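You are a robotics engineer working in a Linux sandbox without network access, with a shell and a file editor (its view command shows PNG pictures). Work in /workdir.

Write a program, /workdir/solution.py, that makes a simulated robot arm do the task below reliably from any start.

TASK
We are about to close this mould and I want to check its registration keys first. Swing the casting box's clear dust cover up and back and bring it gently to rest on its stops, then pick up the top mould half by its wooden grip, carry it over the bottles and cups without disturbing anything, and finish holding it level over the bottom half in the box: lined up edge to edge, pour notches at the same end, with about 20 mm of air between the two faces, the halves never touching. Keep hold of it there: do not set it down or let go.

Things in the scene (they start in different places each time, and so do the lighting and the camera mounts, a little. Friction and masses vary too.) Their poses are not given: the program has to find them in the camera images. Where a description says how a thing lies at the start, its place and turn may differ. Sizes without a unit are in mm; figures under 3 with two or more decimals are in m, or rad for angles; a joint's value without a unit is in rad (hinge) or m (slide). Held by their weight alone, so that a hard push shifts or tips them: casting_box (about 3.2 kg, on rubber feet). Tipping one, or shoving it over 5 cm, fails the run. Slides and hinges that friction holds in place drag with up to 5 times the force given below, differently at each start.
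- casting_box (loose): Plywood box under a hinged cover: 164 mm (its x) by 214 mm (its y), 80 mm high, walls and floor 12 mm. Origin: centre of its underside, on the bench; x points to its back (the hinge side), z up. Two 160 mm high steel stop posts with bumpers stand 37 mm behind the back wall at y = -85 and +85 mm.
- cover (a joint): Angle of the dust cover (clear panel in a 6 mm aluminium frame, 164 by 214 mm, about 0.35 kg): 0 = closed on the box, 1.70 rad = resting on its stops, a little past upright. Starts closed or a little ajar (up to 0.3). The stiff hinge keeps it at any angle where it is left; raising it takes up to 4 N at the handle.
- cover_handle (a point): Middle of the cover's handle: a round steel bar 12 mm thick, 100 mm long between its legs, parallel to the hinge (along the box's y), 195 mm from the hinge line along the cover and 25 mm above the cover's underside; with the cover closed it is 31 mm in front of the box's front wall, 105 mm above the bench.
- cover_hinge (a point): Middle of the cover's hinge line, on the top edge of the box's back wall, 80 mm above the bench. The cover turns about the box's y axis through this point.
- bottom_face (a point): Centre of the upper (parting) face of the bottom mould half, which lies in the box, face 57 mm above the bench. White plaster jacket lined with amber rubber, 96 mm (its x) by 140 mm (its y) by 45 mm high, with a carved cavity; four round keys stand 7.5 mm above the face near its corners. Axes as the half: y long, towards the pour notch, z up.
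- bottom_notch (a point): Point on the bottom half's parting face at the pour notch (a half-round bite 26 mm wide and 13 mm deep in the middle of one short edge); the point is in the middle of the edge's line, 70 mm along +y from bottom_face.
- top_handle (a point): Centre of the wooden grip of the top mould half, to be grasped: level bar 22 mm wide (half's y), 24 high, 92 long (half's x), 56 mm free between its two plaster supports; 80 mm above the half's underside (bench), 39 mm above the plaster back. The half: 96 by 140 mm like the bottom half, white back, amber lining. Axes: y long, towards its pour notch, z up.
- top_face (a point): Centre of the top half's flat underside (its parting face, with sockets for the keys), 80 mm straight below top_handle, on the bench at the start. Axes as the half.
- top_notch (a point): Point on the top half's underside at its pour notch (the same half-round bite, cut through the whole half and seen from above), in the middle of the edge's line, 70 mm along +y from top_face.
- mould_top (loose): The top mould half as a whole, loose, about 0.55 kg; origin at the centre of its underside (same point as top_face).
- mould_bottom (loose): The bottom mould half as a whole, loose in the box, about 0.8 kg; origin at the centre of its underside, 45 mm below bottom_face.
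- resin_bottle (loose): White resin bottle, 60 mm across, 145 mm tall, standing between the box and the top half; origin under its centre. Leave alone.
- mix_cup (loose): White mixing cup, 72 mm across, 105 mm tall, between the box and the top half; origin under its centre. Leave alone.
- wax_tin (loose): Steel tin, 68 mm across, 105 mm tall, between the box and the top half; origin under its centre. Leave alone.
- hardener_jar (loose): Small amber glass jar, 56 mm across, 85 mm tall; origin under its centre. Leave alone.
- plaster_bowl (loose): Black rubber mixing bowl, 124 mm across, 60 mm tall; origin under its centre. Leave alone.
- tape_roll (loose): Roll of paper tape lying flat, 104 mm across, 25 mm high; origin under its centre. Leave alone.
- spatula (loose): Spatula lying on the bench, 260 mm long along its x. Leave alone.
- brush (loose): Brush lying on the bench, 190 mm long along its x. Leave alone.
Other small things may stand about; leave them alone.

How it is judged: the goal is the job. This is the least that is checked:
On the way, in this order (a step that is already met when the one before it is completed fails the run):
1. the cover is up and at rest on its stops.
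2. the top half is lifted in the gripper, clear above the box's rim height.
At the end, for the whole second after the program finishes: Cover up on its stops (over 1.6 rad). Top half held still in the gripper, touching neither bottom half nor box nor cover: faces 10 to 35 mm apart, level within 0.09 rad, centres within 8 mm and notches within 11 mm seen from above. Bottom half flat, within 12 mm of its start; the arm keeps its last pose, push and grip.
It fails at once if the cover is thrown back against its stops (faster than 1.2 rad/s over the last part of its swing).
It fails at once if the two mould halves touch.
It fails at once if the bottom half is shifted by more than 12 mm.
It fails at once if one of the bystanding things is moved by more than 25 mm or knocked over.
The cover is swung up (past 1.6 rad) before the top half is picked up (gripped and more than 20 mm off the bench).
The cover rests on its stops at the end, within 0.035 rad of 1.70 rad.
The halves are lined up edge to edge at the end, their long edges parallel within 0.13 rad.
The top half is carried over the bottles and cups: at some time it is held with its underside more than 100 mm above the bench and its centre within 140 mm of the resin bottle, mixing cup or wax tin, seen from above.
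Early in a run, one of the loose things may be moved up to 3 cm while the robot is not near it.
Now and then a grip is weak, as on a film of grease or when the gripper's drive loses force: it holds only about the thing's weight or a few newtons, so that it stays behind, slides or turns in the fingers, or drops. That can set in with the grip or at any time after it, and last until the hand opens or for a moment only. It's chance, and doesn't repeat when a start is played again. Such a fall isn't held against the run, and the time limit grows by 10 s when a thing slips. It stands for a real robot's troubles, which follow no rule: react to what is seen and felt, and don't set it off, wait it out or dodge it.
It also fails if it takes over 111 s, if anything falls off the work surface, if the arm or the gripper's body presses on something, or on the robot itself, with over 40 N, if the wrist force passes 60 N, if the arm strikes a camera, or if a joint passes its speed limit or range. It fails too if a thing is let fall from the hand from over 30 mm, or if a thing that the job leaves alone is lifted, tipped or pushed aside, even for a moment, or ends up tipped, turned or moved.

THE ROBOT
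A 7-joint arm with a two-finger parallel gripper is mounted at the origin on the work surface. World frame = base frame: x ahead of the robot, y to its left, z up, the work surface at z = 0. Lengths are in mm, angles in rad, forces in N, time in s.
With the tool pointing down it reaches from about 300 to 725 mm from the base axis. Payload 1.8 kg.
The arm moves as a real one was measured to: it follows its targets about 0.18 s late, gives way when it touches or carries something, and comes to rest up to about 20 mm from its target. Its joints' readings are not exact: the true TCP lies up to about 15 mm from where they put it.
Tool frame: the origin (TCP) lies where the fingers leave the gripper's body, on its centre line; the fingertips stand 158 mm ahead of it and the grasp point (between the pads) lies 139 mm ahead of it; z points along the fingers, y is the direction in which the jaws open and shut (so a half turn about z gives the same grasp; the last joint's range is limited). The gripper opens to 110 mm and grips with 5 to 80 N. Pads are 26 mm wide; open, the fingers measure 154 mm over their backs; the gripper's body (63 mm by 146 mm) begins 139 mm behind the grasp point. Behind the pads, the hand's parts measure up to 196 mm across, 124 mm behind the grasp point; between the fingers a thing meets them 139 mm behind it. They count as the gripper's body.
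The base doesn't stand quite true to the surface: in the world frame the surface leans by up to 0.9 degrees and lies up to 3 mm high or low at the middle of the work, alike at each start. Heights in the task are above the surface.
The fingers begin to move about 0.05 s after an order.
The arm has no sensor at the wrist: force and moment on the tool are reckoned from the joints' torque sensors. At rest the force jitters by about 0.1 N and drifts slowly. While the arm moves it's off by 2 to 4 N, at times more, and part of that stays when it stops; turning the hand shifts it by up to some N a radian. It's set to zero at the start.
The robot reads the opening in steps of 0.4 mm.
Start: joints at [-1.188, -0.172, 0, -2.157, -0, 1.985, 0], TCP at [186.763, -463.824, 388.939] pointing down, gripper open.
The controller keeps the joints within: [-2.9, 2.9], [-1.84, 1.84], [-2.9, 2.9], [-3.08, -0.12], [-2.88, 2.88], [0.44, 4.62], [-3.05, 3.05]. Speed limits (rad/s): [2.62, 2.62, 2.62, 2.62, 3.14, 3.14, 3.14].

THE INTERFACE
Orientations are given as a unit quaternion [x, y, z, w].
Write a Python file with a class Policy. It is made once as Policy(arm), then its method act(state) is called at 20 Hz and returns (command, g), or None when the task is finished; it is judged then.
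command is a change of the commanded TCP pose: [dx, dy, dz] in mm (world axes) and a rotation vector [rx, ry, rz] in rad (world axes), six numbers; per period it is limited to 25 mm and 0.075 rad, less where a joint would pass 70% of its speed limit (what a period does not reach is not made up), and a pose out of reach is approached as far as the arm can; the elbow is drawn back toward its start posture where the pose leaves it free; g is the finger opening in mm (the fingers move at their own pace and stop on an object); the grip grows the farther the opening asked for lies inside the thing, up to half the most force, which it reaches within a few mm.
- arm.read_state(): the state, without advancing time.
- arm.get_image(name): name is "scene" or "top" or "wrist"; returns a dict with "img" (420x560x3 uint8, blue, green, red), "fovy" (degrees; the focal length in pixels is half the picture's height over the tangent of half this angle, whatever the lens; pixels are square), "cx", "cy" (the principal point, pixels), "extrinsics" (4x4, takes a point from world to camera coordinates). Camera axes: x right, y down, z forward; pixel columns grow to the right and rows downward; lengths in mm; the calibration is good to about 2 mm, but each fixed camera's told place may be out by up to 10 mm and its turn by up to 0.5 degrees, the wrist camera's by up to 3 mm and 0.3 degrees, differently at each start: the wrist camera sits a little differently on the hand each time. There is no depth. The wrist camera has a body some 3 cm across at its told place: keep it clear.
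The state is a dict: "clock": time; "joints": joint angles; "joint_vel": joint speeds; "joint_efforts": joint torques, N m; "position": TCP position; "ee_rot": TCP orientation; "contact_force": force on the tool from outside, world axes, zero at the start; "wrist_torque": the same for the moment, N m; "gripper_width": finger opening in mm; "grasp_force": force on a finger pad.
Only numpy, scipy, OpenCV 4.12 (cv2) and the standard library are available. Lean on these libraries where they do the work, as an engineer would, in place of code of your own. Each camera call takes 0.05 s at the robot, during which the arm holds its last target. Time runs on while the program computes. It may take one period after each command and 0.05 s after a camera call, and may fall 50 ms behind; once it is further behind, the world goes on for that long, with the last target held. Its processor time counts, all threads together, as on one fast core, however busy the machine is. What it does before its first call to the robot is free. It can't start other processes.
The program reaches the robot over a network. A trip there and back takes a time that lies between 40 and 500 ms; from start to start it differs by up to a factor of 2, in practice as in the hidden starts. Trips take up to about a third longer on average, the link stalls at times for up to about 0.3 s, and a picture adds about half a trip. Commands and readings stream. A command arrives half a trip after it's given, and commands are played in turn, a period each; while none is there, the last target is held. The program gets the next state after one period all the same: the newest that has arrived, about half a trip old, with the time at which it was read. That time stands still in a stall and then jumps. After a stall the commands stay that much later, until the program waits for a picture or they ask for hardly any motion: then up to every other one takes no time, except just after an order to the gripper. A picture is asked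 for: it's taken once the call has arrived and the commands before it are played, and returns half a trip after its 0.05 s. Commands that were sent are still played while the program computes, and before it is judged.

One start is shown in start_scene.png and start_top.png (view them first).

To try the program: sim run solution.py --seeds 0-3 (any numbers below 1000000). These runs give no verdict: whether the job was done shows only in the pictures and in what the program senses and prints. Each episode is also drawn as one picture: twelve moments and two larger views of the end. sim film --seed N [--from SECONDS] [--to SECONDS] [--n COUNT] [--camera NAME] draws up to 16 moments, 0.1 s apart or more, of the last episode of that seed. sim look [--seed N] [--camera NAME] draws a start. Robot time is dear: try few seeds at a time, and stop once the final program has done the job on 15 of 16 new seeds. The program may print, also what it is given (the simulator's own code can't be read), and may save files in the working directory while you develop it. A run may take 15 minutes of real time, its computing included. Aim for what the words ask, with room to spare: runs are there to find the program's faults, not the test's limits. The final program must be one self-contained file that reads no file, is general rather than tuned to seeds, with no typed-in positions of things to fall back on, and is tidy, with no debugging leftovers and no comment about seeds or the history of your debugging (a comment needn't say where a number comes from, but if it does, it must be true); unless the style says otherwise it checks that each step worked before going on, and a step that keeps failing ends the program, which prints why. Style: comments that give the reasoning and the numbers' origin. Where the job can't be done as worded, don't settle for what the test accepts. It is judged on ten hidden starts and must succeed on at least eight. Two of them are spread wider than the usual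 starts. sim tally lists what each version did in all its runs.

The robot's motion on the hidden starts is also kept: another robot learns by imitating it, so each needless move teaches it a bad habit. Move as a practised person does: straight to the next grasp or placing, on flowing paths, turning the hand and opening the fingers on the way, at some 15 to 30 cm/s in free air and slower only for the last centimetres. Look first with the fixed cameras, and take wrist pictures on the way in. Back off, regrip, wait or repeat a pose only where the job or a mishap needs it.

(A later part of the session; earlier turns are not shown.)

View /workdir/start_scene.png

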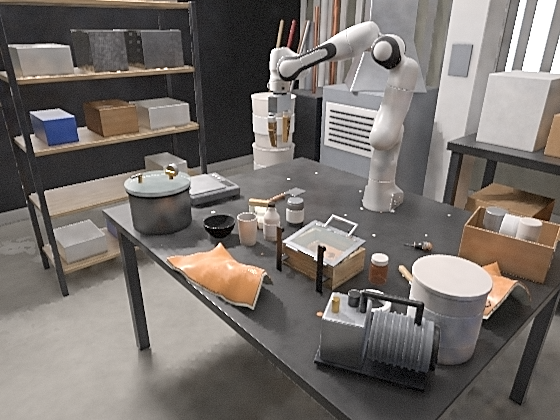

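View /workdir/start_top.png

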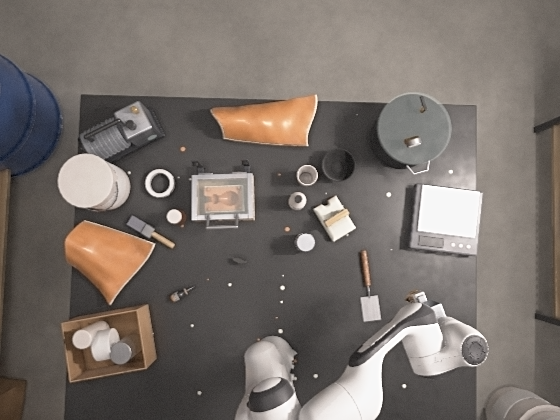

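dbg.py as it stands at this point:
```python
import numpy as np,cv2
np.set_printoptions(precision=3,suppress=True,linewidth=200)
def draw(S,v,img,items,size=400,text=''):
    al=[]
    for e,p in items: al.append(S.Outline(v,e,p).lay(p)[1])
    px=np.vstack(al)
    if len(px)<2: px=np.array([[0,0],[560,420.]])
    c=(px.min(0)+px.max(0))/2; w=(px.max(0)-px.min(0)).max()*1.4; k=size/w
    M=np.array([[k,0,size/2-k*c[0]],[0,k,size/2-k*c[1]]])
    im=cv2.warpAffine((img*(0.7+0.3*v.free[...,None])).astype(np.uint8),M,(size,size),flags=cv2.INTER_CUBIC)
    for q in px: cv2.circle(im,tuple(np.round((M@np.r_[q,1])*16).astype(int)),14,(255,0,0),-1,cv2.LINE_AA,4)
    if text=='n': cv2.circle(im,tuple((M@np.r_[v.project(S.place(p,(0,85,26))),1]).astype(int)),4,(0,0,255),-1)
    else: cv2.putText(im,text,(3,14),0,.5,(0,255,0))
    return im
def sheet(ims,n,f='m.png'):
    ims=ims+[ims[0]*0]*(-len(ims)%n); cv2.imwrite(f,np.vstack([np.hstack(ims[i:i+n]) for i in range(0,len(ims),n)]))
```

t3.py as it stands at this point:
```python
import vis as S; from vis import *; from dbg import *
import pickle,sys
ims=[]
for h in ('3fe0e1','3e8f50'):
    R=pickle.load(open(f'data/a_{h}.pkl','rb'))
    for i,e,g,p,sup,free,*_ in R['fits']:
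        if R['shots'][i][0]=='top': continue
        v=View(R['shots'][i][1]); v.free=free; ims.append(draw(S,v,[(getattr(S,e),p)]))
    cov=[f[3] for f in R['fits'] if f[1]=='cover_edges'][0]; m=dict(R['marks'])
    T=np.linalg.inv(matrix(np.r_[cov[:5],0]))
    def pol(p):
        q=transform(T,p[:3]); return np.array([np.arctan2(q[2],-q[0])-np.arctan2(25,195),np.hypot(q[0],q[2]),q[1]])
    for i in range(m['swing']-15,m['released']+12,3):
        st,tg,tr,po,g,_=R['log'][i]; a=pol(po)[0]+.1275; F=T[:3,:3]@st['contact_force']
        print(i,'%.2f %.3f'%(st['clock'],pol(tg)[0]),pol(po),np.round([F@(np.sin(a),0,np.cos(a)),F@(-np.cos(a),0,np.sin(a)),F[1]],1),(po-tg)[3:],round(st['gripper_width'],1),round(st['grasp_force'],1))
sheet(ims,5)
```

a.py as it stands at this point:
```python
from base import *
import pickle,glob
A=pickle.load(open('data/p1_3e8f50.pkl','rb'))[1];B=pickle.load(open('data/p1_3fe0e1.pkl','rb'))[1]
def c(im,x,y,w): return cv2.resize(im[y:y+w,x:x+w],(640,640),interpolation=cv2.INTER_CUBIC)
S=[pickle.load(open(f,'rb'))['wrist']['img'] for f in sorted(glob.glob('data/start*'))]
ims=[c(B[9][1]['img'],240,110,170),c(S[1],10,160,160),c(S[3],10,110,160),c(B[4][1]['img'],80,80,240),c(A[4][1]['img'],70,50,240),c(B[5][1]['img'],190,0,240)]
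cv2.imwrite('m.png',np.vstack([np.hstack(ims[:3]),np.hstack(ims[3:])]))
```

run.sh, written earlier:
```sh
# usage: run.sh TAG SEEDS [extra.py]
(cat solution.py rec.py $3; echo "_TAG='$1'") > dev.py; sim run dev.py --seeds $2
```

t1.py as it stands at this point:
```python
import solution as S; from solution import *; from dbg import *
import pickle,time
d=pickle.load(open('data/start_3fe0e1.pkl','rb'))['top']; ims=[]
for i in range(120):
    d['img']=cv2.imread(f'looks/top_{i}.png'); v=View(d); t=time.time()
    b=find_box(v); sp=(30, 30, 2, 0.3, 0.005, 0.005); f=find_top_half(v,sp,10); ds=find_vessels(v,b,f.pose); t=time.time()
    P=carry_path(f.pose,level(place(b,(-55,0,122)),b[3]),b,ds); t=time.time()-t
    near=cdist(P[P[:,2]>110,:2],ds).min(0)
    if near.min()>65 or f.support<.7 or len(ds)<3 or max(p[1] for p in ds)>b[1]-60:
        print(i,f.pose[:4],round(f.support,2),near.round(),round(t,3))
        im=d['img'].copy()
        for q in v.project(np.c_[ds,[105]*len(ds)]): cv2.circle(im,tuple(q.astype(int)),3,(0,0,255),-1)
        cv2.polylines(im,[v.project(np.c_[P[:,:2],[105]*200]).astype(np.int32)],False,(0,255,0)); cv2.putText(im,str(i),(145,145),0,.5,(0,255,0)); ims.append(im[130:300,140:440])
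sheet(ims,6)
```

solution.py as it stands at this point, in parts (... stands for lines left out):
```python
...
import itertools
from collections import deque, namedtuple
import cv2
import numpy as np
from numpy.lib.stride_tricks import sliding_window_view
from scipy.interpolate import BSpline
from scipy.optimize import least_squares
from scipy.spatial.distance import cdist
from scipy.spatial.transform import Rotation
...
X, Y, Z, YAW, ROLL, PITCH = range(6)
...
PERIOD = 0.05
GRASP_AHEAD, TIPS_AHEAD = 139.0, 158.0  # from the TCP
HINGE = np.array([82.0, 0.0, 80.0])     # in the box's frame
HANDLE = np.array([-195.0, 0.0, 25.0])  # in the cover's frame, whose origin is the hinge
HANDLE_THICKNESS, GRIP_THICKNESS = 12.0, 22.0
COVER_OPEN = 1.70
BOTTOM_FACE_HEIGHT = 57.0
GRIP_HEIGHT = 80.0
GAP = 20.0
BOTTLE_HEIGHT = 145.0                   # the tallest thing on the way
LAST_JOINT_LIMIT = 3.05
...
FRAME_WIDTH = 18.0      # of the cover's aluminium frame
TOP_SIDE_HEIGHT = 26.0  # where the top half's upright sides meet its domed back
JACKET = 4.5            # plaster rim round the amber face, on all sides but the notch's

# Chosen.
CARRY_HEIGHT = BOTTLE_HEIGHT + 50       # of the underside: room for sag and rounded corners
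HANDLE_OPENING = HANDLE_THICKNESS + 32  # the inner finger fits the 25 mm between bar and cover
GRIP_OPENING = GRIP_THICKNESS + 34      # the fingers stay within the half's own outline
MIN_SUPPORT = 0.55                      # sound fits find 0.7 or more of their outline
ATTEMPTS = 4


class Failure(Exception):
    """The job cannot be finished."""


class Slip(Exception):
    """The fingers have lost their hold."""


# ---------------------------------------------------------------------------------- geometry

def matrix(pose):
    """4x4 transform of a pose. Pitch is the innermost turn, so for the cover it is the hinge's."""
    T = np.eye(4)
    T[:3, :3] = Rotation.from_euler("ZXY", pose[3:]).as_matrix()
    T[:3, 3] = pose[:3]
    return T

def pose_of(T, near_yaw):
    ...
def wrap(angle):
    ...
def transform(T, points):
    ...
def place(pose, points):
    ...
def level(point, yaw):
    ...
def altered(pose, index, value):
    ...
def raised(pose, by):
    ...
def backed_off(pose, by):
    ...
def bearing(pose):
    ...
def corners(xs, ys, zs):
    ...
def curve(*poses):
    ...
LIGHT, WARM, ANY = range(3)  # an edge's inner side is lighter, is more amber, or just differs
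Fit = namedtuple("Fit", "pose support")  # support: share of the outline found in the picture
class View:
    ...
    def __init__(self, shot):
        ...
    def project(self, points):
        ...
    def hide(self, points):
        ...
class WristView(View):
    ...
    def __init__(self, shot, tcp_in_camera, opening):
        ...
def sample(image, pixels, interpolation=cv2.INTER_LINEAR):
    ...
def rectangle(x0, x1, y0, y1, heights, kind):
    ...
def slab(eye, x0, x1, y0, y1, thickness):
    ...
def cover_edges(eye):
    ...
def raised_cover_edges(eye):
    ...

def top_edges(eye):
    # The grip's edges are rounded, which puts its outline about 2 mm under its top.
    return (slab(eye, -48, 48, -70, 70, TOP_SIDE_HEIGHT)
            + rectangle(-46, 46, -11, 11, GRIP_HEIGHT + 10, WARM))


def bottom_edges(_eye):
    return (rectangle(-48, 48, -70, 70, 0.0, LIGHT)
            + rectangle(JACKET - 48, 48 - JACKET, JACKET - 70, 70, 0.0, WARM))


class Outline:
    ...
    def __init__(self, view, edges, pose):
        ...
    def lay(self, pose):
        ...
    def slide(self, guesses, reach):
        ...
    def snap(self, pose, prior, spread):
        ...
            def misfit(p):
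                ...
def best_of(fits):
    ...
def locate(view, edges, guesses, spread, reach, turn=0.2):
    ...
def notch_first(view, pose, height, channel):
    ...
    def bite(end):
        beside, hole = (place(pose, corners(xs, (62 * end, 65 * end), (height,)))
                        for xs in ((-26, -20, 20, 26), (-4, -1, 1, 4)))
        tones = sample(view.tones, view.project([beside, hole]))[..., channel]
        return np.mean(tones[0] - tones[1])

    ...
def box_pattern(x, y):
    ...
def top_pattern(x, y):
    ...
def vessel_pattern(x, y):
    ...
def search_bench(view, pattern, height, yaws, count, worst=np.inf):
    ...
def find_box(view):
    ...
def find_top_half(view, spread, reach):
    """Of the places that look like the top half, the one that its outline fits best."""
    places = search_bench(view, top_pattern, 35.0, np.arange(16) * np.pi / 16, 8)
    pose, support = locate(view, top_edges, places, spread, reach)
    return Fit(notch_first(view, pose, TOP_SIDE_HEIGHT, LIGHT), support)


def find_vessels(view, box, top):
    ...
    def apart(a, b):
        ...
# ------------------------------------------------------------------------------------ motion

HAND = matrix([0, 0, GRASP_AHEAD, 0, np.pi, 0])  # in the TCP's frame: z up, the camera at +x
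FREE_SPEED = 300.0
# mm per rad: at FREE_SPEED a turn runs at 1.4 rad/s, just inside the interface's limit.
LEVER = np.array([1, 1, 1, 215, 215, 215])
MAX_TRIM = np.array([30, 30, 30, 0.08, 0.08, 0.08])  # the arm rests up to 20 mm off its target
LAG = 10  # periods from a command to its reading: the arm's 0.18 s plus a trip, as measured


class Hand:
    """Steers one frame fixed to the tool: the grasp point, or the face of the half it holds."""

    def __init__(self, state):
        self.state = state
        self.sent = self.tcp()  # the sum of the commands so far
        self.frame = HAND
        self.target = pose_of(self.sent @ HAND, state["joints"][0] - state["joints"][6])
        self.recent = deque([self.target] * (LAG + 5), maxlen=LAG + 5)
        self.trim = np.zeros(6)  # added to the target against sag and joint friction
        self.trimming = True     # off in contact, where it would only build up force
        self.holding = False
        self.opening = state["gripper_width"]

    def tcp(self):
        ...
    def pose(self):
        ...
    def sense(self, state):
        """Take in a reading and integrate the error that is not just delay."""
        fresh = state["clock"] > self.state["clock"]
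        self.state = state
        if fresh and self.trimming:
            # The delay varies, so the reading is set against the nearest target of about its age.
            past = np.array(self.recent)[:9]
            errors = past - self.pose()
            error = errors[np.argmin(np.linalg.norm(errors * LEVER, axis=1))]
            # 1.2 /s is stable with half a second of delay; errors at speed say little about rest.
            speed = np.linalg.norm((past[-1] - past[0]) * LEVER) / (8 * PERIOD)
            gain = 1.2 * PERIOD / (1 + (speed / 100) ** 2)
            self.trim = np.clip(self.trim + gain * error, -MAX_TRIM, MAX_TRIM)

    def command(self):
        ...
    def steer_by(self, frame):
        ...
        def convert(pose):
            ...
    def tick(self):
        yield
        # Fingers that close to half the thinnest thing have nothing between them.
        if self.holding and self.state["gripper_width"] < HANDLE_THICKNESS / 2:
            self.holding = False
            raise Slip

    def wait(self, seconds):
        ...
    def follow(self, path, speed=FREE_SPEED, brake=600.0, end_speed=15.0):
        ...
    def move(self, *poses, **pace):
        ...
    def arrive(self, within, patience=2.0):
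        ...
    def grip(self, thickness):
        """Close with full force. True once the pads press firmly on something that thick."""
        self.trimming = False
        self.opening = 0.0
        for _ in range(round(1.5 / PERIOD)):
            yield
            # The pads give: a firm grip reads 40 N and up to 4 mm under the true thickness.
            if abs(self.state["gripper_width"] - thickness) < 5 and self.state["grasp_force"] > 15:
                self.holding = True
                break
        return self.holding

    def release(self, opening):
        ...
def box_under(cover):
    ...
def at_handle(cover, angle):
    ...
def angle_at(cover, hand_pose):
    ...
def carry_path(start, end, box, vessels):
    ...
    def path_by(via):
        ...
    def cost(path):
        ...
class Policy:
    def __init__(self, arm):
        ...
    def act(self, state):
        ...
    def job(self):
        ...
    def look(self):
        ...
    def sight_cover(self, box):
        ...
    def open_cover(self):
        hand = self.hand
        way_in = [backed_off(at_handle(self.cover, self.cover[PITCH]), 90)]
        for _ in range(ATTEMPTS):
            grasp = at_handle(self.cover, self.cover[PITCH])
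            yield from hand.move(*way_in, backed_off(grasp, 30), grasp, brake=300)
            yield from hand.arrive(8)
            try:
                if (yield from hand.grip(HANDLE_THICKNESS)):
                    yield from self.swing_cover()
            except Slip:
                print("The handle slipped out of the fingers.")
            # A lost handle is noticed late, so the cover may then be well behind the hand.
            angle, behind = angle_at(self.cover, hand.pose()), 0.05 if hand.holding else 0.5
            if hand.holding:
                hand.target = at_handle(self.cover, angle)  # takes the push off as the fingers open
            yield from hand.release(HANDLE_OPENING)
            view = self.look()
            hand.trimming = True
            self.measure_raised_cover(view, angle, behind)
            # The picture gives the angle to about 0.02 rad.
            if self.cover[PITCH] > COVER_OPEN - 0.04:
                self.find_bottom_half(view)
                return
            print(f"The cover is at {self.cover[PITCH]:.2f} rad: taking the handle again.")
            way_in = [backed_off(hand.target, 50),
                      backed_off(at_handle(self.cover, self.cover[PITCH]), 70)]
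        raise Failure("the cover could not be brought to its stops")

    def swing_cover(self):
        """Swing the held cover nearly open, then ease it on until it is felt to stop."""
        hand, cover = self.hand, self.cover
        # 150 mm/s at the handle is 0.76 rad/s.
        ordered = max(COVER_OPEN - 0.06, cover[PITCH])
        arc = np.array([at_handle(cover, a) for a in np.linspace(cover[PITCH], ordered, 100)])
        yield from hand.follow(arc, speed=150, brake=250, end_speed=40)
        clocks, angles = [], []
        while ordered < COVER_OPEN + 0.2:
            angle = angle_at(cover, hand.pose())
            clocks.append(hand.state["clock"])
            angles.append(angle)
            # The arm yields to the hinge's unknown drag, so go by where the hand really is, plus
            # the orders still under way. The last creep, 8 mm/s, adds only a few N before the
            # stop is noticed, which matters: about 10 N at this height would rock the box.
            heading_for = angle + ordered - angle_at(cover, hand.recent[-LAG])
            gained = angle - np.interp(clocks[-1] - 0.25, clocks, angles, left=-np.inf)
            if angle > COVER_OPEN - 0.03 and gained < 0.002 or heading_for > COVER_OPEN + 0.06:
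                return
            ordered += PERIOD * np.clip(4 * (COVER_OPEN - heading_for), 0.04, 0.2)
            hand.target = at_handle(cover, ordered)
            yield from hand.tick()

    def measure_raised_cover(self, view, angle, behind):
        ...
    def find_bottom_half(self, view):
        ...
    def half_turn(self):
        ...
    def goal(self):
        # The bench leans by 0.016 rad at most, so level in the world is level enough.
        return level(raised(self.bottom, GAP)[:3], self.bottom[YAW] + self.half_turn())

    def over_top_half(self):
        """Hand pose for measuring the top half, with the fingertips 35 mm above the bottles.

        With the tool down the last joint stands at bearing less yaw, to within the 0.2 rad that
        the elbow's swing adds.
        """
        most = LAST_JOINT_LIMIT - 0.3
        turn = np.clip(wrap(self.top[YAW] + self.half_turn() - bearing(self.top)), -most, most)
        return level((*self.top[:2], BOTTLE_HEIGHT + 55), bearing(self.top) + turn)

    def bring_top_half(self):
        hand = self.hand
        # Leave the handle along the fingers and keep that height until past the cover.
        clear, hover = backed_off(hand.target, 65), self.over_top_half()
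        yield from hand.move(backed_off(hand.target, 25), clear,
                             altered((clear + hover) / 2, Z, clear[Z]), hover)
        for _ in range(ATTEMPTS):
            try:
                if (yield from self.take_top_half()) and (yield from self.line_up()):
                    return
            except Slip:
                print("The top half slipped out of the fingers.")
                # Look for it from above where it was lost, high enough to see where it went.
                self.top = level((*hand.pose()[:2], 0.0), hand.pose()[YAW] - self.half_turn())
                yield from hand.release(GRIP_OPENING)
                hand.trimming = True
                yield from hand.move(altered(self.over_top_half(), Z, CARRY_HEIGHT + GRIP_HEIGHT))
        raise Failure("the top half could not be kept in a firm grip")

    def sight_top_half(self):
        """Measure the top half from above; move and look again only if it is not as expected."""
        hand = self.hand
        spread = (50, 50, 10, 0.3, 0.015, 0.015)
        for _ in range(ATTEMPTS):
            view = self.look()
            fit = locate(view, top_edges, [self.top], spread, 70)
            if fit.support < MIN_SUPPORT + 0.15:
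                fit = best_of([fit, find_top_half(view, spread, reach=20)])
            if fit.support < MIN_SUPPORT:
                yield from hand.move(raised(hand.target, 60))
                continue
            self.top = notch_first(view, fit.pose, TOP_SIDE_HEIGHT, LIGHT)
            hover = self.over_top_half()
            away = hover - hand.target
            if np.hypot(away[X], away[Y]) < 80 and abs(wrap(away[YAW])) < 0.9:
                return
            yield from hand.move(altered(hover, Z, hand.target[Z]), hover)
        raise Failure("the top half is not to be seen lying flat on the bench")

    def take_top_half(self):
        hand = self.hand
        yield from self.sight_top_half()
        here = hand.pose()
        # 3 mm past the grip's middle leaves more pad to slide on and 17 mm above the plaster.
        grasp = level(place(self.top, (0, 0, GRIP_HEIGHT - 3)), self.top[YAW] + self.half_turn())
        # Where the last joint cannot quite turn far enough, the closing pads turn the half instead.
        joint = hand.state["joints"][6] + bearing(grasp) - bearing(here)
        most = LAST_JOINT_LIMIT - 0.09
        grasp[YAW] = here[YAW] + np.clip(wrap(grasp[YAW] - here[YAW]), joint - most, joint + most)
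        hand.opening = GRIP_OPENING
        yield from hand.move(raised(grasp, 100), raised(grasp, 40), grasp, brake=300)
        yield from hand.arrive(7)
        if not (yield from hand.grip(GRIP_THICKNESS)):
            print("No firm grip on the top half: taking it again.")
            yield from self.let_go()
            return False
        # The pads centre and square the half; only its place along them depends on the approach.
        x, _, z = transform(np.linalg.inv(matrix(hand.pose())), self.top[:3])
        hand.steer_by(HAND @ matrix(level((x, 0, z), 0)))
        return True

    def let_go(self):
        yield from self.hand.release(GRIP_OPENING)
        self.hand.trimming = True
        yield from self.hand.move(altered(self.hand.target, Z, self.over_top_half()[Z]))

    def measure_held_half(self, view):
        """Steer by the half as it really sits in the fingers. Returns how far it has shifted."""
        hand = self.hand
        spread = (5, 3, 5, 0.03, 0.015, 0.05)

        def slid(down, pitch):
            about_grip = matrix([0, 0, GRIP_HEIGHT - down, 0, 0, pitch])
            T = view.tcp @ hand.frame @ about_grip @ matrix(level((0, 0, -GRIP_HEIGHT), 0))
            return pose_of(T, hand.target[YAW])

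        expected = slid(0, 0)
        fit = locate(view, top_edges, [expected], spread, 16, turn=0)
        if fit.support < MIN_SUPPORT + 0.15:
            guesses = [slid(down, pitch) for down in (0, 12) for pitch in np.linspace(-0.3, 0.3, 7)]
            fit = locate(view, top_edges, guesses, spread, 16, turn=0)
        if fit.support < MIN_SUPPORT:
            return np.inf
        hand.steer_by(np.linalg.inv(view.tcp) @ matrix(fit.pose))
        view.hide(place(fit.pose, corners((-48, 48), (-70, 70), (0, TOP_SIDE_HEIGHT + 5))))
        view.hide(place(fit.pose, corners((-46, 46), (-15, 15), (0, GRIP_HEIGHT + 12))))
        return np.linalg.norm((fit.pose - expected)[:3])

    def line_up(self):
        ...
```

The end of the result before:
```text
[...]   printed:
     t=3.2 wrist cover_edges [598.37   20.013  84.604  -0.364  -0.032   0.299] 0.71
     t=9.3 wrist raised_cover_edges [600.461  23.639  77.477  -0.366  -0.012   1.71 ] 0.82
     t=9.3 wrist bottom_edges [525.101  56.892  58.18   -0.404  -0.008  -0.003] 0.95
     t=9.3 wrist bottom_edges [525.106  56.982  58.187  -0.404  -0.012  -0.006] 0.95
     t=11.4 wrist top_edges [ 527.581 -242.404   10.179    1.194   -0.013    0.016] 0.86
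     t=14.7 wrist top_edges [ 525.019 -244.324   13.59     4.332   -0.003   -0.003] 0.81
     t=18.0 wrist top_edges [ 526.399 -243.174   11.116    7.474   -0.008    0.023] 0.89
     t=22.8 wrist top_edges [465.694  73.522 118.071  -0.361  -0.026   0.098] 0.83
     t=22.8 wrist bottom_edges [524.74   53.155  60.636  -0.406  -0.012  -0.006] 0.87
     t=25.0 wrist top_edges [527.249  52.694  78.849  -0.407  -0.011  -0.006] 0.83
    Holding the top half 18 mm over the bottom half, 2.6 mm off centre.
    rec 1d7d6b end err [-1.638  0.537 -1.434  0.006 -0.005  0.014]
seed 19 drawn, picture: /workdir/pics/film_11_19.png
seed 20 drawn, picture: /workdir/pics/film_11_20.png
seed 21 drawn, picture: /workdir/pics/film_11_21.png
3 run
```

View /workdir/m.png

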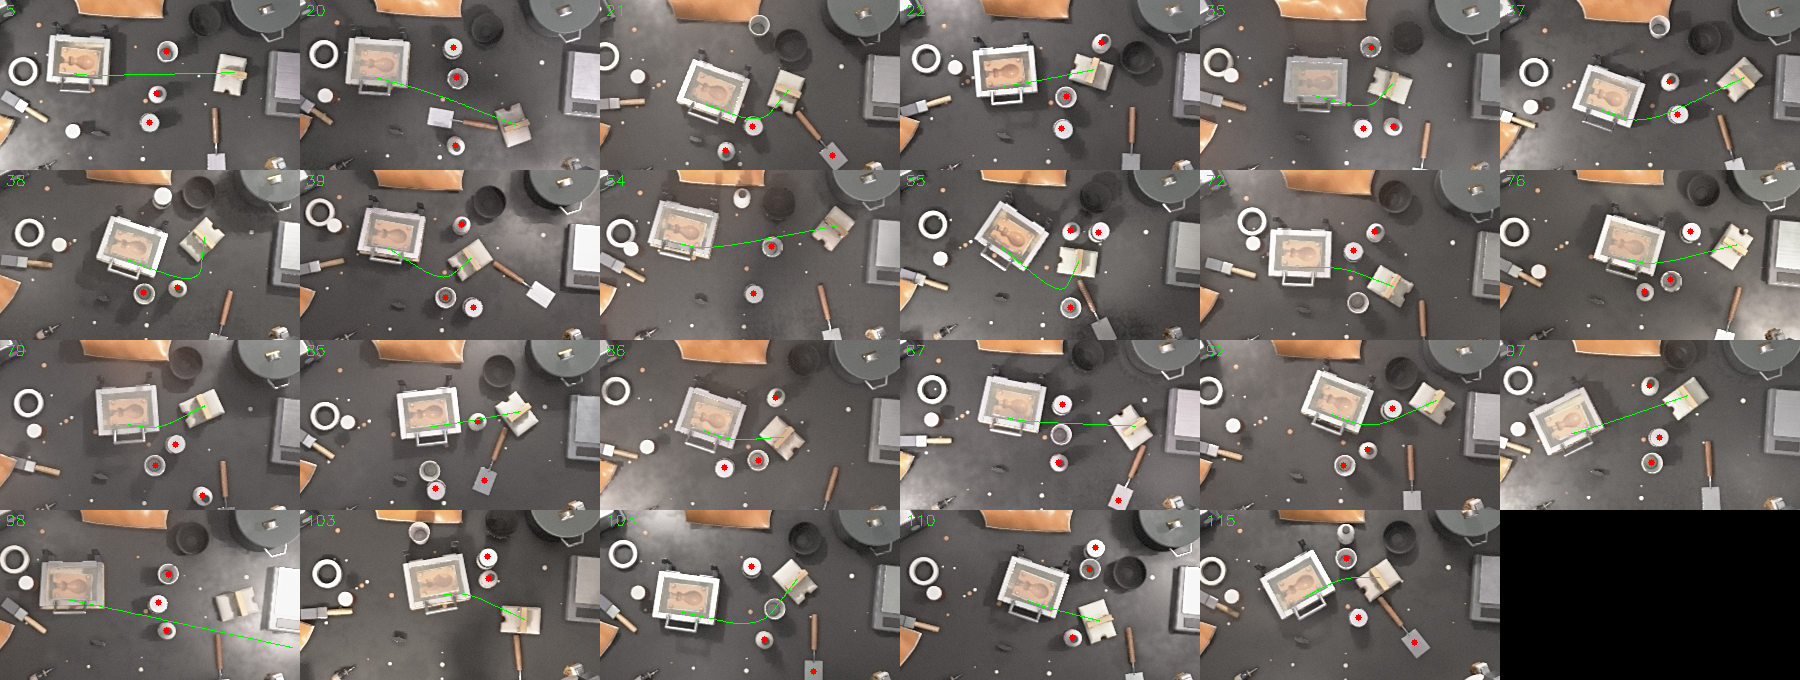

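```bash
cd /workdir; cat > t3.py <<'E'
import solution as S; from solution import *; from dbg import *
import pickle,sys,glob
ims=[]
for fn in sys.argv[1:]:
    R=pickle.load(open(fn,'rb')); L=R['log']; print(fn,'max|q7|',max(abs(l[0]['joints'][6]) for l in L))
    M=R['shots'][0][1]['extrinsics']@Hand(L[0][0]).tcp()
    for i,e,g,p,sup,free,*_ in R['fits']:
        if R['shots'][i][0]=='top': continue
        v=View(R['shots'][i][1]); v.free=free
        if e=='top_edges': ims.append(draw(S,v,R['shots'][i][1]['img'],[(getattr(S,e),p)],480))
        if e=='top_edges' and p[2]>50: print(' in hand',pose_of(np.linalg.inv(v.to_world@M@HAND)@matrix(p),0),'guess',pose_of(np.linalg.inv(v.to_world@M@HAND)@matrix(g[0]),0))
    cov=[f[3] for f in R['fits'] if f[1]=='cover_edges'][0]
    T=np.linalg.inv(matrix(np.r_[cov[:5],0])); rel=[i for i in range(1,len(L)) if L[i][4]>0 and L[i-1][4]==0][0]
    for i in range(rel-36,rel+10,2):
        st,tg,tr,po,g,_=L[i]; a=angle_at(cov,po)+.1275; F=T[:3,:3]@st['contact_force']
        print(i,'%.2f %.3f %.4f %.1f'%(st['clock'],angle_at(cov,tg),a-.1275,F@(np.sin(a),0,np.cos(a))),g,round(st['gripper_width'],1))
sheet(ims,4)
E
python3 t3.py data/b_*
```

View /workdir/m.png

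```text
data/b_00c6a2.pkl max|q7| 2.9399035059290806
 in hand [ -3.516   1.493 -79.044   0.023  -0.005   0.023] guess [ -2.546  -0.    -78.626   0.      0.     -0.   ]
 in hand [ -3.439   1.702 -78.42    0.023  -0.003   0.047] guess [ -3.516   1.493 -79.044   0.023  -0.005   0.023]
129 8.00 1.567 1.1097 -7.3 0.0 8.3
131 8.07 1.605 1.1730 -7.3 0.0 8.3
133 8.19 1.632 1.2702 -6.9 0.0 8.3
135 8.29 1.650 1.3503 -6.0 0.0 8.3
137 8.37 1.670 1.4055 -4.2 0.0 8.3
139 8.51 1.690 1.4928 -4.1 0.0 8.3
141 8.57 1.710 1.5249 -4.0 0.0 8.3
143 8.68 1.730 1.5622 -5.1 0.0 8.3
145 8.78 1.741 1.5899 -4.1 0.0 8.3
147 8.90 1.747 1.6129 -5.3 0.0 8.3
149 8.97 1.753 1.6267 -5.7 0.0 8.3
151 9.10 1.757 1.6508 -4.2 0.0 8.3
153 9.20 1.761 1.6703 -4.4 0.0 8.3
155 9.27 1.765 1.6817 -4.7 0.0 8.3
157 9.39 1.769 1.6971 -4.6 0.0 8.3
159 9.51 1.773 1.7053 -4.7 0.0 8.3
161 9.54 1.777 1.7067 -7.5 0.0 8.3
163 9.69 1.781 1.7070 -8.2 0.0 8.3
165 9.80 1.707 1.7070 -8.4 44.0 8.3
167 9.90 1.707 1.7071 -8.7 44.0 8.3
169 10.01 1.700 1.7073 -8.9 44.0 8.3
171 10.58 1.665 1.7120 -1.0 44.0 43.8
173 10.66 1.609 1.7119 -1.0 44.0 43.8
data/b_14b43a.pkl max|q7| 1.2806150159422938
 in hand [ -0.31   -0.554 -80.162   0.005  -0.013   0.013] guess [  1.321  -0.    -78.722   0.      0.     -0.   ]
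 in hand [  3.258  -0.574 -80.507   0.005  -0.014  -0.018] guess [ -0.31   -0.554 -80.162   0.005  -0.013   0.013]
135 8.00 1.608 1.0683 -7.4 0.0 8.3
137 8.14 1.633 1.1902 -6.4 0.0 8.3
139 8.23 1.650 1.2688 -8.3 0.0 8.3
141 8.34 1.670 1.3551 -7.2 0.0 8.3
143 8.44 1.690 1.4241 -6.6 0.0 8.3
145 8.53 1.710 1.4760 -6.5 0.0 8.3
147 8.61 1.730 1.5100 -6.4 0.0 8.3
149 8.73 1.750 1.5496 -7.8 0.0 8.3
151 8.82 1.768 1.5694 -6.2 0.0 8.3
153 8.91 1.781 1.5846 -7.9 0.0 8.3
155 9.04 1.788 1.6090 -7.2 0.0 8.3
157 9.14 1.793 1.6288 -6.9 0.0 8.3
159 9.23 1.797 1.6478 -8.0 0.0 8.3
161 9.32 1.801 1.6655 -7.9 0.0 8.3
163 9.43 1.805 1.6866 -6.3 0.0 8.3
165 9.51 1.809 1.6997 -6.2 0.0 8.7
167 9.64 1.813 1.7062 -13.0 0.0 8.7
169 9.74 1.817 1.7061 -12.9 0.0 8.7
171 9.82 1.706 1.7061 -13.0 44.0 8.7
173 9.93 1.706 1.7061 -13.1 44.0 8.7
175 10.02 1.699 1.7061 -13.2 44.0 8.7
177 10.60 1.665 1.7135 0.1 44.0 43.8
179 10.72 1.609 1.7131 -0.3 44.0 43.8
data/b_1d7d6b.pkl max|q7| 1.616704292488198
 in hand [ -4.524  -0.601 -81.97    0.006  -0.013   0.054] guess [ -5.091  -0.    -79.884   0.      0.      0.   ]
 in hand [ -1.925  -0.741 -82.225   0.003  -0.02    0.04 ] guess [ -4.524  -0.601 -81.97    0.006  -0.013   0.054]
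118 7.36 1.523 1.0524 -3.8 0.0 8.3
120 7.39 1.572 1.0802 -3.3 0.0 8.3
122 7.55 1.608 1.2119 -4.5 0.0 8.3
124 7.67 1.634 1.3070 -3.8 0.0 8.3
126 7.75 1.650 1.3673 -3.8 0.0 8.3
128 7.85 1.670 1.4315 -3.8 0.0 8.7
130 7.97 1.690 1.4961 -4.0 0.0 8.7
132 8.06 1.710 1.5371 -3.0 0.0 8.7
134 8.16 1.729 1.5708 -4.3 0.0 8.7
136 8.23 1.740 1.5889 -4.1 0.0 8.7
138 8.30 1.750 1.6022 -4.1 0.0 8.7
140 8.41 1.755 1.6219 -4.2 0.0 8.7
142 8.49 1.761 1.6371 -4.0 0.0 8.7
144 8.66 1.765 1.6685 -2.7 0.0 8.7
146 8.75 1.769 1.6837 -3.6 0.0 8.7
148 8.84 1.773 1.6961 -2.6 0.0 8.7
150 8.91 1.777 1.7029 -6.6 0.0 8.7
152 9.06 1.781 1.7040 -9.7 0.0 8.7
154 9.16 1.704 1.7041 -9.7 44.0 8.7
156 9.22 1.704 1.7042 -9.9 44.0 8.7
158 9.36 1.697 1.7044 -10.8 44.0 8.7
160 9.83 1.663 1.7062 -0.7 44.0 43.8
162 9.83 1.607 1.7062 -0.7 44.0 43.8
```

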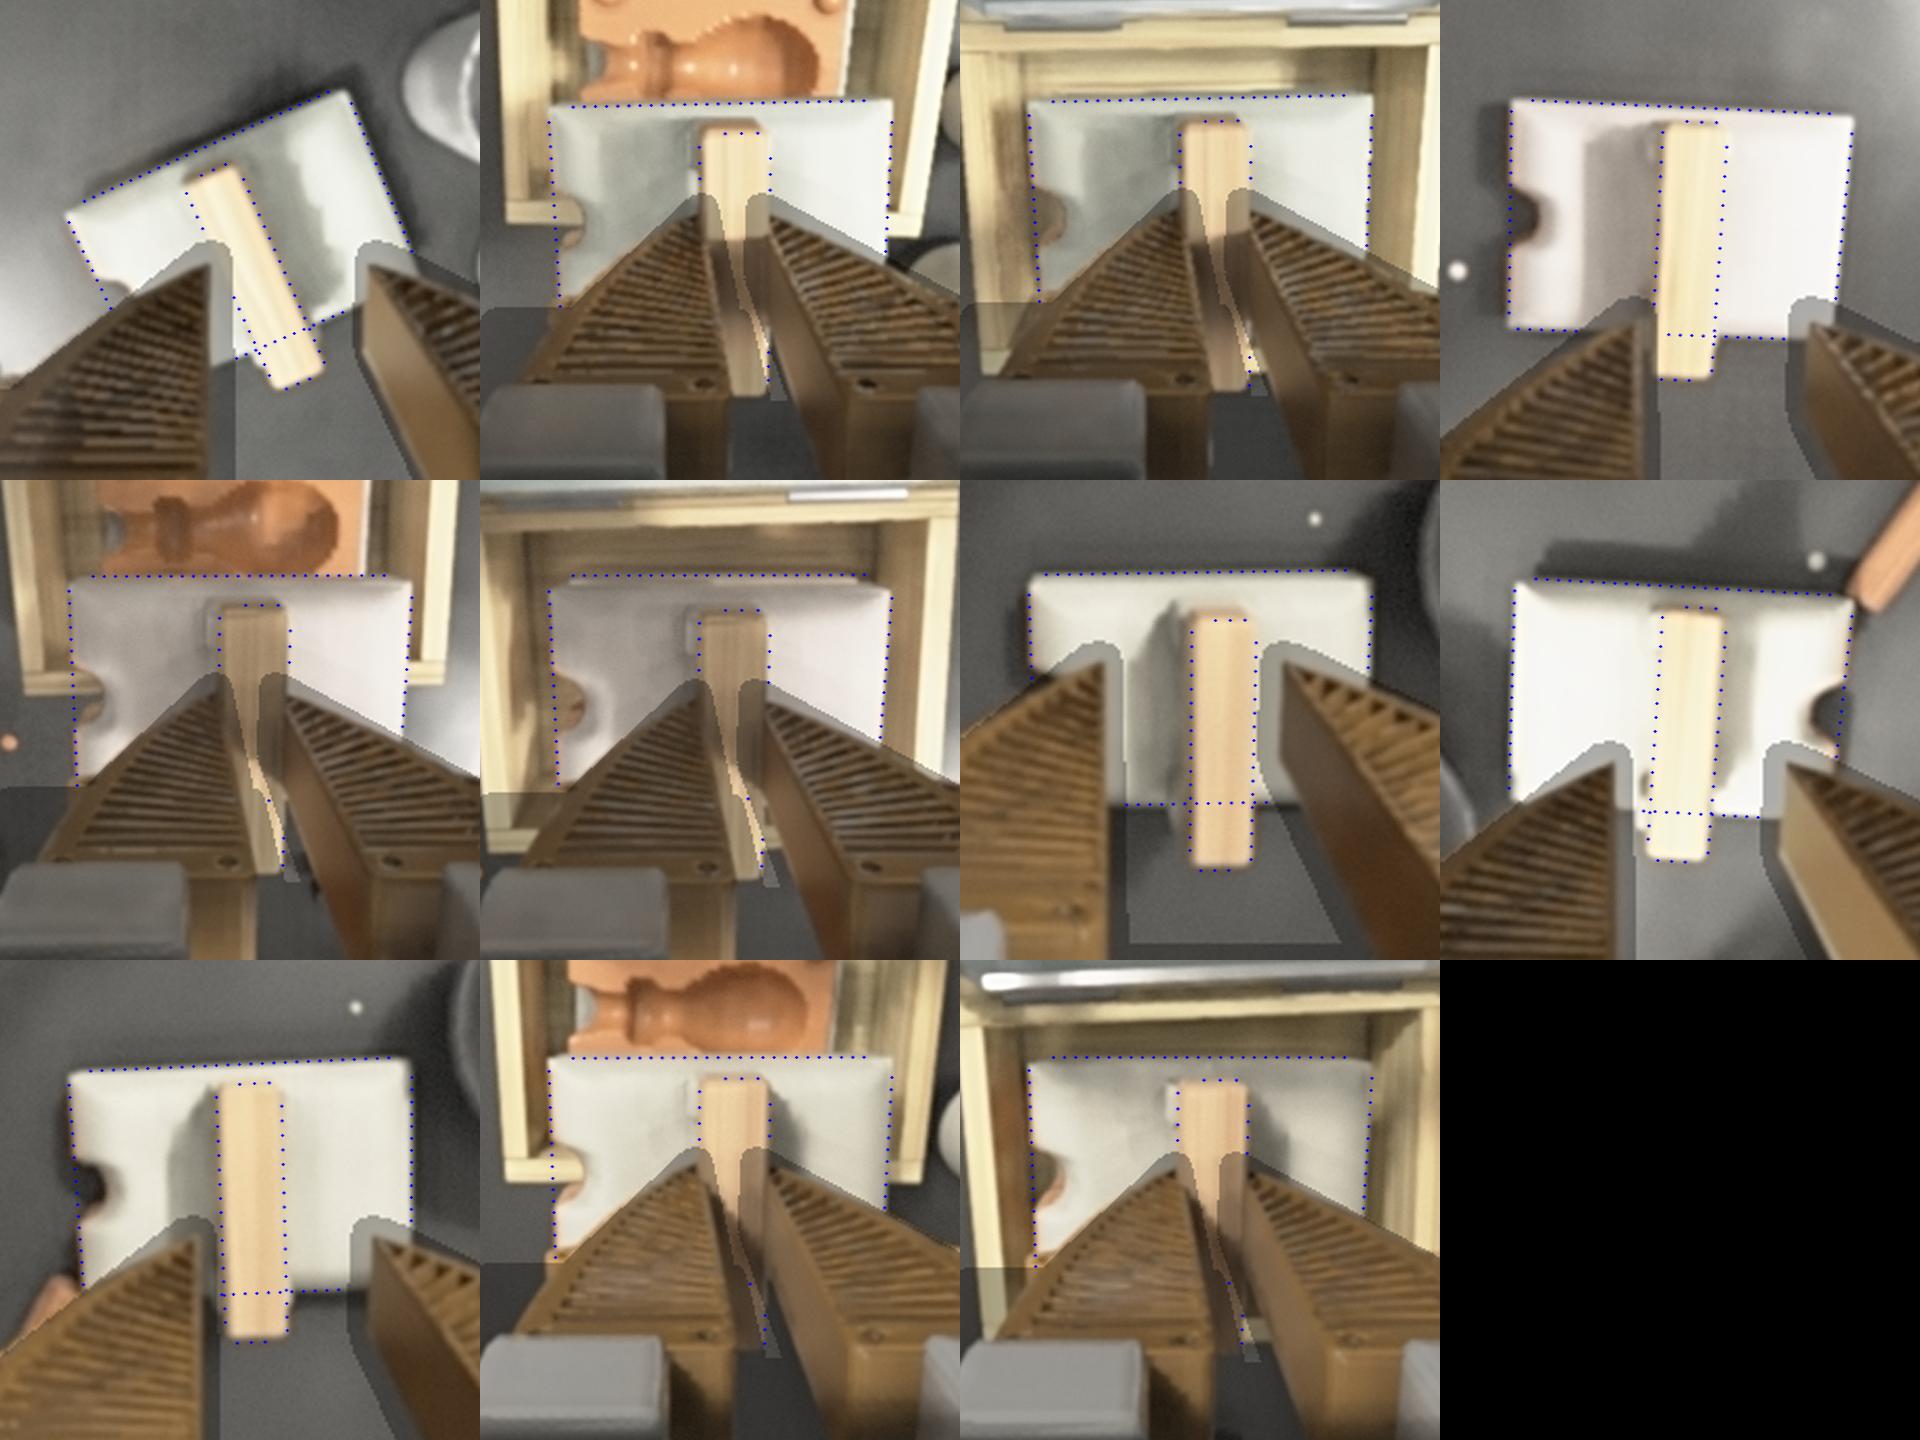

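```bash
cd /workdir; python3 - <<'E'
s=open('solution.py').read()
def rep(a,b):
    global s
    assert s.count(a)==1,a
    s=s.replace(a,b)
rep('''    """The fingers have lost their hold."""
''','''    """The fingers have lost their hold."""


class WeakGrip(Exception):
    """The top half is still in the fingers, but not safely."""
''')
rep('''def bottom_edges(''','''def held_edges(eye):
    """The top half about its grip's centre, without the grip's ends, which then show double."""
    shift = np.array([0, 0, GRIP_HEIGHT])
    return [(a - shift, b - shift, kind) for a, b, kind in top_edges(eye + shift)
            if kind == LIGHT or a[Y] == b[Y]]


def bottom_edges(''')
rep('''        tones = sample(view.tones, view.project([beside, hole]))[..., channel]
''','''        pixels = view.project([beside, hole])
        if not sample(view.free, pixels, cv2.INTER_NEAREST).all():
            return 20.0  # Hidden: more than a plain end shows, less than a notch.
        tones = sample(view.tones, pixels)[..., channel]
''')
rep('''    pose, support = locate(view, top_edges, places, spread, reach)
''','''    for turn in (0.2, np.pi / 2):  # In glare the pattern can get the place right and the yaw wrong.
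        pose, support = locate(view, top_edges, places, spread, reach, turn)
        if support >= SURE_SUPPORT:
            break
''')
rep('''MIN_SUPPORT = 0.55                      # sound fits find 0.7 or more of their outline
''','''SURE_SUPPORT, MIN_SUPPORT = 0.7, 0.55   # true fits find about 0.8 of an outline, false ones 0.3
FIRM_FORCE = 15.0                       # a sound grip reads 40 N
''')
rep("LAG = 10  # periods from a command to its reading: the arm's 0.18 s plus a trip, as measured","LAG = 12  # periods from a command to the reading that shows it, as measured")
rep("[self.target] * (LAG + 5), maxlen=LAG + 5","[self.target] * (LAG + 4), maxlen=LAG + 4")
rep('''        self.holding = False
        self.opening = state''','''        self.holding = False
        self.carrying = False    # holding something that would fall
        self.last_firm = 0.0     # when the pads last pressed firmly
        self.opening = state''')
rep('''        if fresh and self.trimming:''','''        if state["grasp_force"] > FIRM_FORCE:
            self.last_firm = state["clock"]
        if fresh and self.trimming:''')
rep('''            self.holding = False
            raise Slip
''','''            self.holding = self.carrying = False
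            raise Slip
        # Emptied fingers close within 0.3 s, so a force that stays low for longer is a weak drive.
        if self.carrying and self.state["clock"] - self.last_firm > 0.3:
            raise WeakGrip
''')
rep('''            if abs(self.state["gripper_width"] - thickness) < 5 and self.state["grasp_force"] > 15:''','''            width, force = self.state["gripper_width"], self.state["grasp_force"]
            if abs(width - thickness) < 5 and force > FIRM_FORCE:''')
rep("a firm grip reads 40 N and up to 4 mm","a firm grip reads up to 4 mm")
rep('''        self.holding = False
        self.opening = opening''','''        self.holding = self.carrying = False
        self.opening = opening''')
rep("while ordered < COVER_OPEN + 0.2:","while ordered < COVER_OPEN + 0.25:")
rep('''            if angle > COVER_OPEN - 0.03 and gained < 0.002 or heading_for > COVER_OPEN + 0.06:''','''            if (angle > COVER_OPEN - 0.025 and gained < 0.002) or angle > COVER_OPEN + 0.06:''')
rep("np.clip(4 * (COVER_OPEN - heading_for), 0.04, 0.2)","np.clip(4 * (COVER_OPEN - heading_for), 0.04, 0.18)")
rep('''        With the tool down the last joint''','''        The hand stands 50 mm short of it, which keeps the fingers out of the camera's way.
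        With the tool down the last joint''')
rep('''        most = LAST_JOINT_LIMIT - 0.3
        turn = np.clip(wrap(self.top[YAW] + self.half_turn() - bearing(self.top)), -most, most)
        return level((*self.top[:2], BOTTLE_HEIGHT + 55), bearing(self.top) + turn)
''','''        most = LAST_JOINT_LIMIT - 0.33
        turn = np.clip(wrap(self.top[YAW] + self.half_turn() - bearing(self.top)), -most, most)
        above = level((*self.top[:2], BOTTLE_HEIGHT + 65), bearing(self.top) + turn)
        return level(place(above, (-50, 0, 0)), above[YAW])
''')
rep("fingertips 35 mm above","fingertips 45 mm above")
rep("            if fit.support < MIN_SUPPORT + 0.15:\n                fit = best_of","            if fit.support < SURE_SUPPORT:\n                fit = best_of")
rep("hand.move(raised(grasp, 100), raised(grasp, 40), grasp, brake=300)\n        yield from hand.arrive(7)","hand.move(raised(grasp, 115), raised(grasp, 40), grasp, brake=300)\n        yield from hand.arrive(6)")
a=s.index('        for _ in range(ATTEMPTS):\n            try:\n                if (yield from self.take_top_half())'); b=s.index('    def sight_top_half')
s=s[:a]+'''        for _ in range(ATTEMPTS):
            try:
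                if (yield from self.take_top_half()) and (yield from self.carry_top_half()):
                    return
                yield from self.let_go(self.over_top_half()[Z])
            except Slip:
                print("The top half slipped out of the fingers.")
                lost = hand.pose()
                self.top = level((*lost[:2], 0.0), lost[YAW] - self.half_turn())
                yield from self.let_go(max(self.over_top_half()[Z], hand.target[Z] + GRIP_HEIGHT))
        raise Failure("the top half could not be kept in a firm grip")

    def let_go(self, height):
        """Open, and rise to where the top half can be measured again."""
        hand = self.hand
        yield from hand.release(GRIP_OPENING)
        hand.trimming = True
        yield from hand.move(altered(hand.target, Z, (hand.target[Z] + height) / 2),
                             altered(hand.target, Z, height), altered(self.over_top_half(), Z, height))

'''+s[b:]
rep("            yield from self.let_go()\n","")
a=s.index('    def let_go(self):')
s=s[:a]+'''    def carry_top_half(self):
        """Take the half to its goal, or, if the grip proves weak, back to its place on the bench."""
        hand = self.hand
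        hand.trimming = hand.carrying = True
        # 55 mm short of the goal and 45 mm above it, the camera sees three sides of each half.
        vantage = level(place(self.goal(), (-55, 0, 45)), self.goal()[YAW])
        path = carry_path(hand.target, vantage, box_under(self.cover), self.vessels)
        try:
            yield from hand.follow(path, brake=400)
            yield from self.line_up()
            return True
        except WeakGrip:
            print("The grip on the top half is weak: setting it back to take it again.")
        hand.carrying = False
        # The way it came is known to be clear.
        reached = np.argmin(np.linalg.norm((path - hand.target) * LEVER, axis=1))
        out = curve(hand.target, altered(hand.target, Z, path[reached, Z]), path[reached])
        yield from hand.follow(np.vstack([out, path[reached::-1]]), speed=220, brake=200)
        hand.trimming = False
        yield from hand.wait(LAG * PERIOD)
        return False

    def measure_held_half(self, view, tolerance):
        """How far the half has moved in the fingers. Past `tolerance`, steer by its new seat."""
        hand = self.hand
        to_grip = matrix(level((0, 0, GRIP_HEIGHT), 0))
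        expected = pose_of(view.tcp @ hand.frame @ to_grip, hand.target[YAW])
        # Its weight can slide it down the pads or swing it about the grip, but not along the bar.
        spread = (1, 3, 5, 0.03, 0.015, 0.03)
        fit = locate(view, held_edges, [expected], spread, 0)
        if fit.support < SURE_SUPPORT:
            guesses = [expected + (0, 0, -down, 0, 0, pitch)
                       for down in (0, 10, 20) for pitch in np.linspace(-0.24, 0.24, 7)]
            fit = best_of([fit, locate(view, held_edges, guesses, spread, 8, turn=0)])
        frame = np.linalg.inv(view.tcp) @ matrix(fit.pose) @ np.linalg.inv(to_grip)
        # Levelling a half that is tilted by over 0.2 rad would lean the camera into the cover.
        if fit.support < MIN_SUPPORT or abs(pose_of(np.linalg.inv(HAND) @ frame, 0)[PITCH]) > 0.2:
            raise WeakGrip
        moved = np.linalg.norm((frame - hand.frame)[:3, 3])
        if moved > tolerance:
            hand.steer_by(frame)
        for part in (corners((-48, 48), (-70, 70), (0, TOP_SIDE_HEIGHT)),
                     corners((-46, 46), (-11, 11), (0, GRIP_HEIGHT + 12))):
            view.hide(transform(view.tcp @ frame, part))
        return moved

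    def line_up(self):
        """Measure both halves in one picture, go down over the bottom one and check the result."""
        hand = self.hand
        view = self.look()
        self.measure_held_half(view, tolerance=0.0)
        fit = locate(view, bottom_edges, [self.bottom], (8, 8, 4, 0.05, 0.01, 0.01), 16, turn=0.05)
        if fit.support < MIN_SUPPORT:
            raise Failure("the bottom half cannot be made out past the top half")
        self.bottom = fit.pose
        goal = self.goal()
        # The underside ends 3 mm below the rim, so it must be inside the walls well before that.
        yield from hand.move(raised(goal, 40), raised(goal, 15), goal, speed=150, brake=150)
        # A sliver of the bottom half's rim now adjoins the top half's edge and can pass for it.
        doubt = 4.5
        for _ in range(ATTEMPTS):
            yield from hand.arrive(2, patience=3.0)
            view = self.look()
            moved = self.measure_held_half(view, tolerance=doubt)
            error = pose_of(view.tcp @ hand.frame, goal[YAW]) - goal
            across = np.hypot(error[X], error[Y])
            if moved <= doubt and max(across, abs(error[Z])) < 3 and max(abs(error[3:])) < 0.04:
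                yield from hand.wait(2 * PERIOD)  # for a reading of the grip newer than the picture
                print(f"Holding the top half {GAP + error[Z]:.0f} mm over the bottom half, "
                      f"{across:.1f} mm off centre.")
                return
            yield from hand.move(goal, speed=80)
        raise Failure("the top half does not stay lined up")
'''
open('solution.py','w').write(s)
E
cat > t7.py <<'E'
import solution as S; from solution import *; from dbg import *
import pickle,glob,time
d=pickle.load(open('data/start_3fe0e1.pkl','rb'))['top']; d['img']=cv2.imread('looks/top_98.png'); t=time.time(); print(find_top_half(View(d),(30, 30, 2, 0.3, 0.005, 0.005),10),time.time()-t)
for fn in glob.glob('data/[ab]_*'):
    R=pickle.load(open(fn,'rb')); v=View(R['shots'][1][1]); b=find_box(v); t=find_top_half(v,(30, 30, 2, 0.3, 0.005, 0.005),10).pose
    F=[f for f in R['fits'] if f[0]>1]
    print((box_under(F[0][3])-b)[:4],([f[3] for f in F if f[1]=='top_edges'][0]-t)[:3])
E
python3 t7.py; sh run.sh c 22-25
```

```text
Fit(pose=array([ 495.661, -380.274,   -0.644,    3.404,   -0.002,    0.001]), support=np.float64(0.7538461538461538)) 0.40392112731933594
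[10.242 -3.63   3.726  0.047] [  0.096 -18.213  13.062]
[ -6.266 -22.817   4.604  -0.004] [  7.3   -48.199  10.092]
[ -3.564 -23.312   4.702   0.017] [  8.296 -12.449   9.513]
[ 13.816 -31.652   1.409   0.011] [ 34.007 -40.481   8.193]
[ -1.958 -17.028   5.991  -0.007] [ -0.348 -34.159   6.081]
seed 22: ran (23.87 s, 0.42 s of it while the program computed)
  peaks (forces smoothed over 0.04 s; joint_speed as a share of its limit): {'wrist_N': 13.01, 'joint_speed': 0.44}
  printed:
     t=3.4 wrist cover_edges [662.495 114.05   82.517   0.079   0.003   0.02 ] 0.81
     t=10.8 wrist raised_cover_edges [665.189 119.12   78.4     0.075  -0.008   1.705] 0.83
     t=10.8 wrist bottom_edges [581.572 116.363  56.713   0.113  -0.004  -0.003] 0.92
     t=10.8 wrist bottom_edges [581.57  116.46   56.786   0.113  -0.007  -0.005] 0.93
     t=13.6 wrist top_edges [ 590.699 -214.253    9.756    5.958   -0.025   -0.   ] 0.87
     t=18.4 wrist held_edges [520.716 112.261 191.483   0.135   0.007   0.038] 0.85
     t=18.4 wrist bottom_edges [579.721 115.607  58.309   0.112  -0.007  -0.005] 0.88
     t=21.7 wrist held_edges [579.773 115.021 158.506   0.112  -0.004  -0.021] 0.82
    Holding the top half 20 mm over the bottom half, 1.0 mm off centre.
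    rec 7c39d2 end err [ 0.863 -1.007  0.272 -0.001 -0.004 -0.005]
seed 23: ran (24.11 s, 0.4 s of it while the program computed)
  peaks (forces smoothed over 0.04 s; joint_speed as a share of its limit): {'wrist_N': 13.35, 'joint_speed': 0.46}
  printed:
     t=3.4 wrist cover_edges [695.844  27.088  84.636  -0.199  -0.018   0.286] 0.74
     t=9.9 wrist raised_cover_edges [695.115  31.217  86.303  -0.193  -0.013   1.663] 0.71
     t=9.9 wrist bottom_edges [619.213  46.186  59.25   -0.152  -0.005   0.   ] 0.95
     t=9.9 wrist bottom_edges [619.202  46.201  59.302  -0.153  -0.007  -0.   ] 0.95
     t=14.0 wrist top_edges [ 480.565 -393.219   14.837    3.897   -0.      -0.013] 0.88
     t=19.6 wrist held_edges [564.956  55.955 191.337  -0.156   0.013   0.074] 0.87
     t=19.6 wrist bottom_edges [618.019  44.708  61.448  -0.15   -0.007  -0.   ] 0.9
     t=22.0 wrist held_edges [619.011  45.431 158.885  -0.158  -0.005  -0.016] 0.8
    Holding the top half 20 mm over the bottom half, 1.0 mm off centre.
    rec b825a0 end err [ 0.679  0.612 -0.243  0.002  0.     0.004]
seed 24: ran (25.48 s, 0.38 s of it while the program computed)
  peaks (forces smoothed over 0.04 s; joint_speed as a share of its limit): {'wrist_N': 12.52, 'joint_speed': 0.42}
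  printed:
     t=3.3 wrist cover_edges [574.578 180.597  84.887   0.009  -0.023   0.211] 0.79
     t=10.3 wrist raised_cover_edges [575.845 185.101  79.133   0.013  -0.003   1.695] 0.85
     t=10.3 wrist bottom_edges [491.872 183.881  55.174  -0.026  -0.013  -0.006] 0.95
     t=10.3 wrist bottom_edges [491.826 183.936  54.979  -0.025  -0.02   -0.011] 0.96
     t=14.9 wrist top_edges [ 548.867 -394.452   13.259    2.677    0.023    0.005] 0.9
     t=21.1 wrist held_edges [440.159 184.044 185.838  -0.051  -0.013   0.071] 0.89
     t=21.1 wrist bottom_edges [496.543 183.088  59.827  -0.035  -0.019  -0.011] 0.9
     t=23.5 wrist held_edges [498.009 184.894 158.699  -0.035  -0.002   0.005] 0.89
    Holding the top half 19 mm over the bottom half, 1.8 mm off centre.
    rec 402b85 end err [ 1.216  1.21  -1.788  0.003  0.001  0.006]
seed 25: ran (25.72 s, 0.72 s of it while the program computed)
  peaks (forces smoothed over 0.04 s; joint_speed as a share of its limit): {'wrist_N': 14.95, 'joint_speed': 0.5}
  printed:
     t=3.7 wrist cover_edges [598.711 127.96   82.927   0.106  -0.012   0.144] 0.84
     t=11.0 wrist raised_cover_edges [599.989 133.079  76.772   0.105  -0.016   1.723] 0.85
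     t=11.0 wrist bottom_edges [517.305 123.978  58.199   0.127  -0.008  -0.004] 0.97
     t=11.0 wrist bottom_edges [517.29  124.013  58.263   0.128  -0.01   -0.006] 0.97
     t=15.0 wrist top_edges [ 588.352 -340.326   13.27     4.354    0.021   -0.008] 0.69
     t=15.0 wrist top_edges [ 588.403 -340.357   13.186    1.212   -0.022    0.009] 0.69
     t=15.0 wrist top_edges [ 588.356 -340.368   13.24     1.212   -0.022    0.009] 0.69
     t=20.9 wrist held_edges [461.032 118.446 192.595   0.125   0.008   0.068] 0.9
     t=20.9 wrist bottom_edges [518.084 125.804  60.8     0.125  -0.01   -0.007] 0.9
     t=23.4 wrist held_edges [518.819 126.813 161.516   0.133   0.001  -0.024] 0.83
    Holding the top half 20 mm over the bottom half, 0.7 mm off centre.
    rec 25e6c1 end err [ 0.689  0.469  0.234  0.007 -0.     0.002]
seed 22 drawn, picture: /workdir/pics/film_15_22.png
seed 23 drawn, picture: /workdir/pics/film_15_23.png
seed 24 drawn, picture: /workdir/pics/film_15_24.png
seed 25 drawn, picture: /workdir/pics/film_15_25.png
4 run
```

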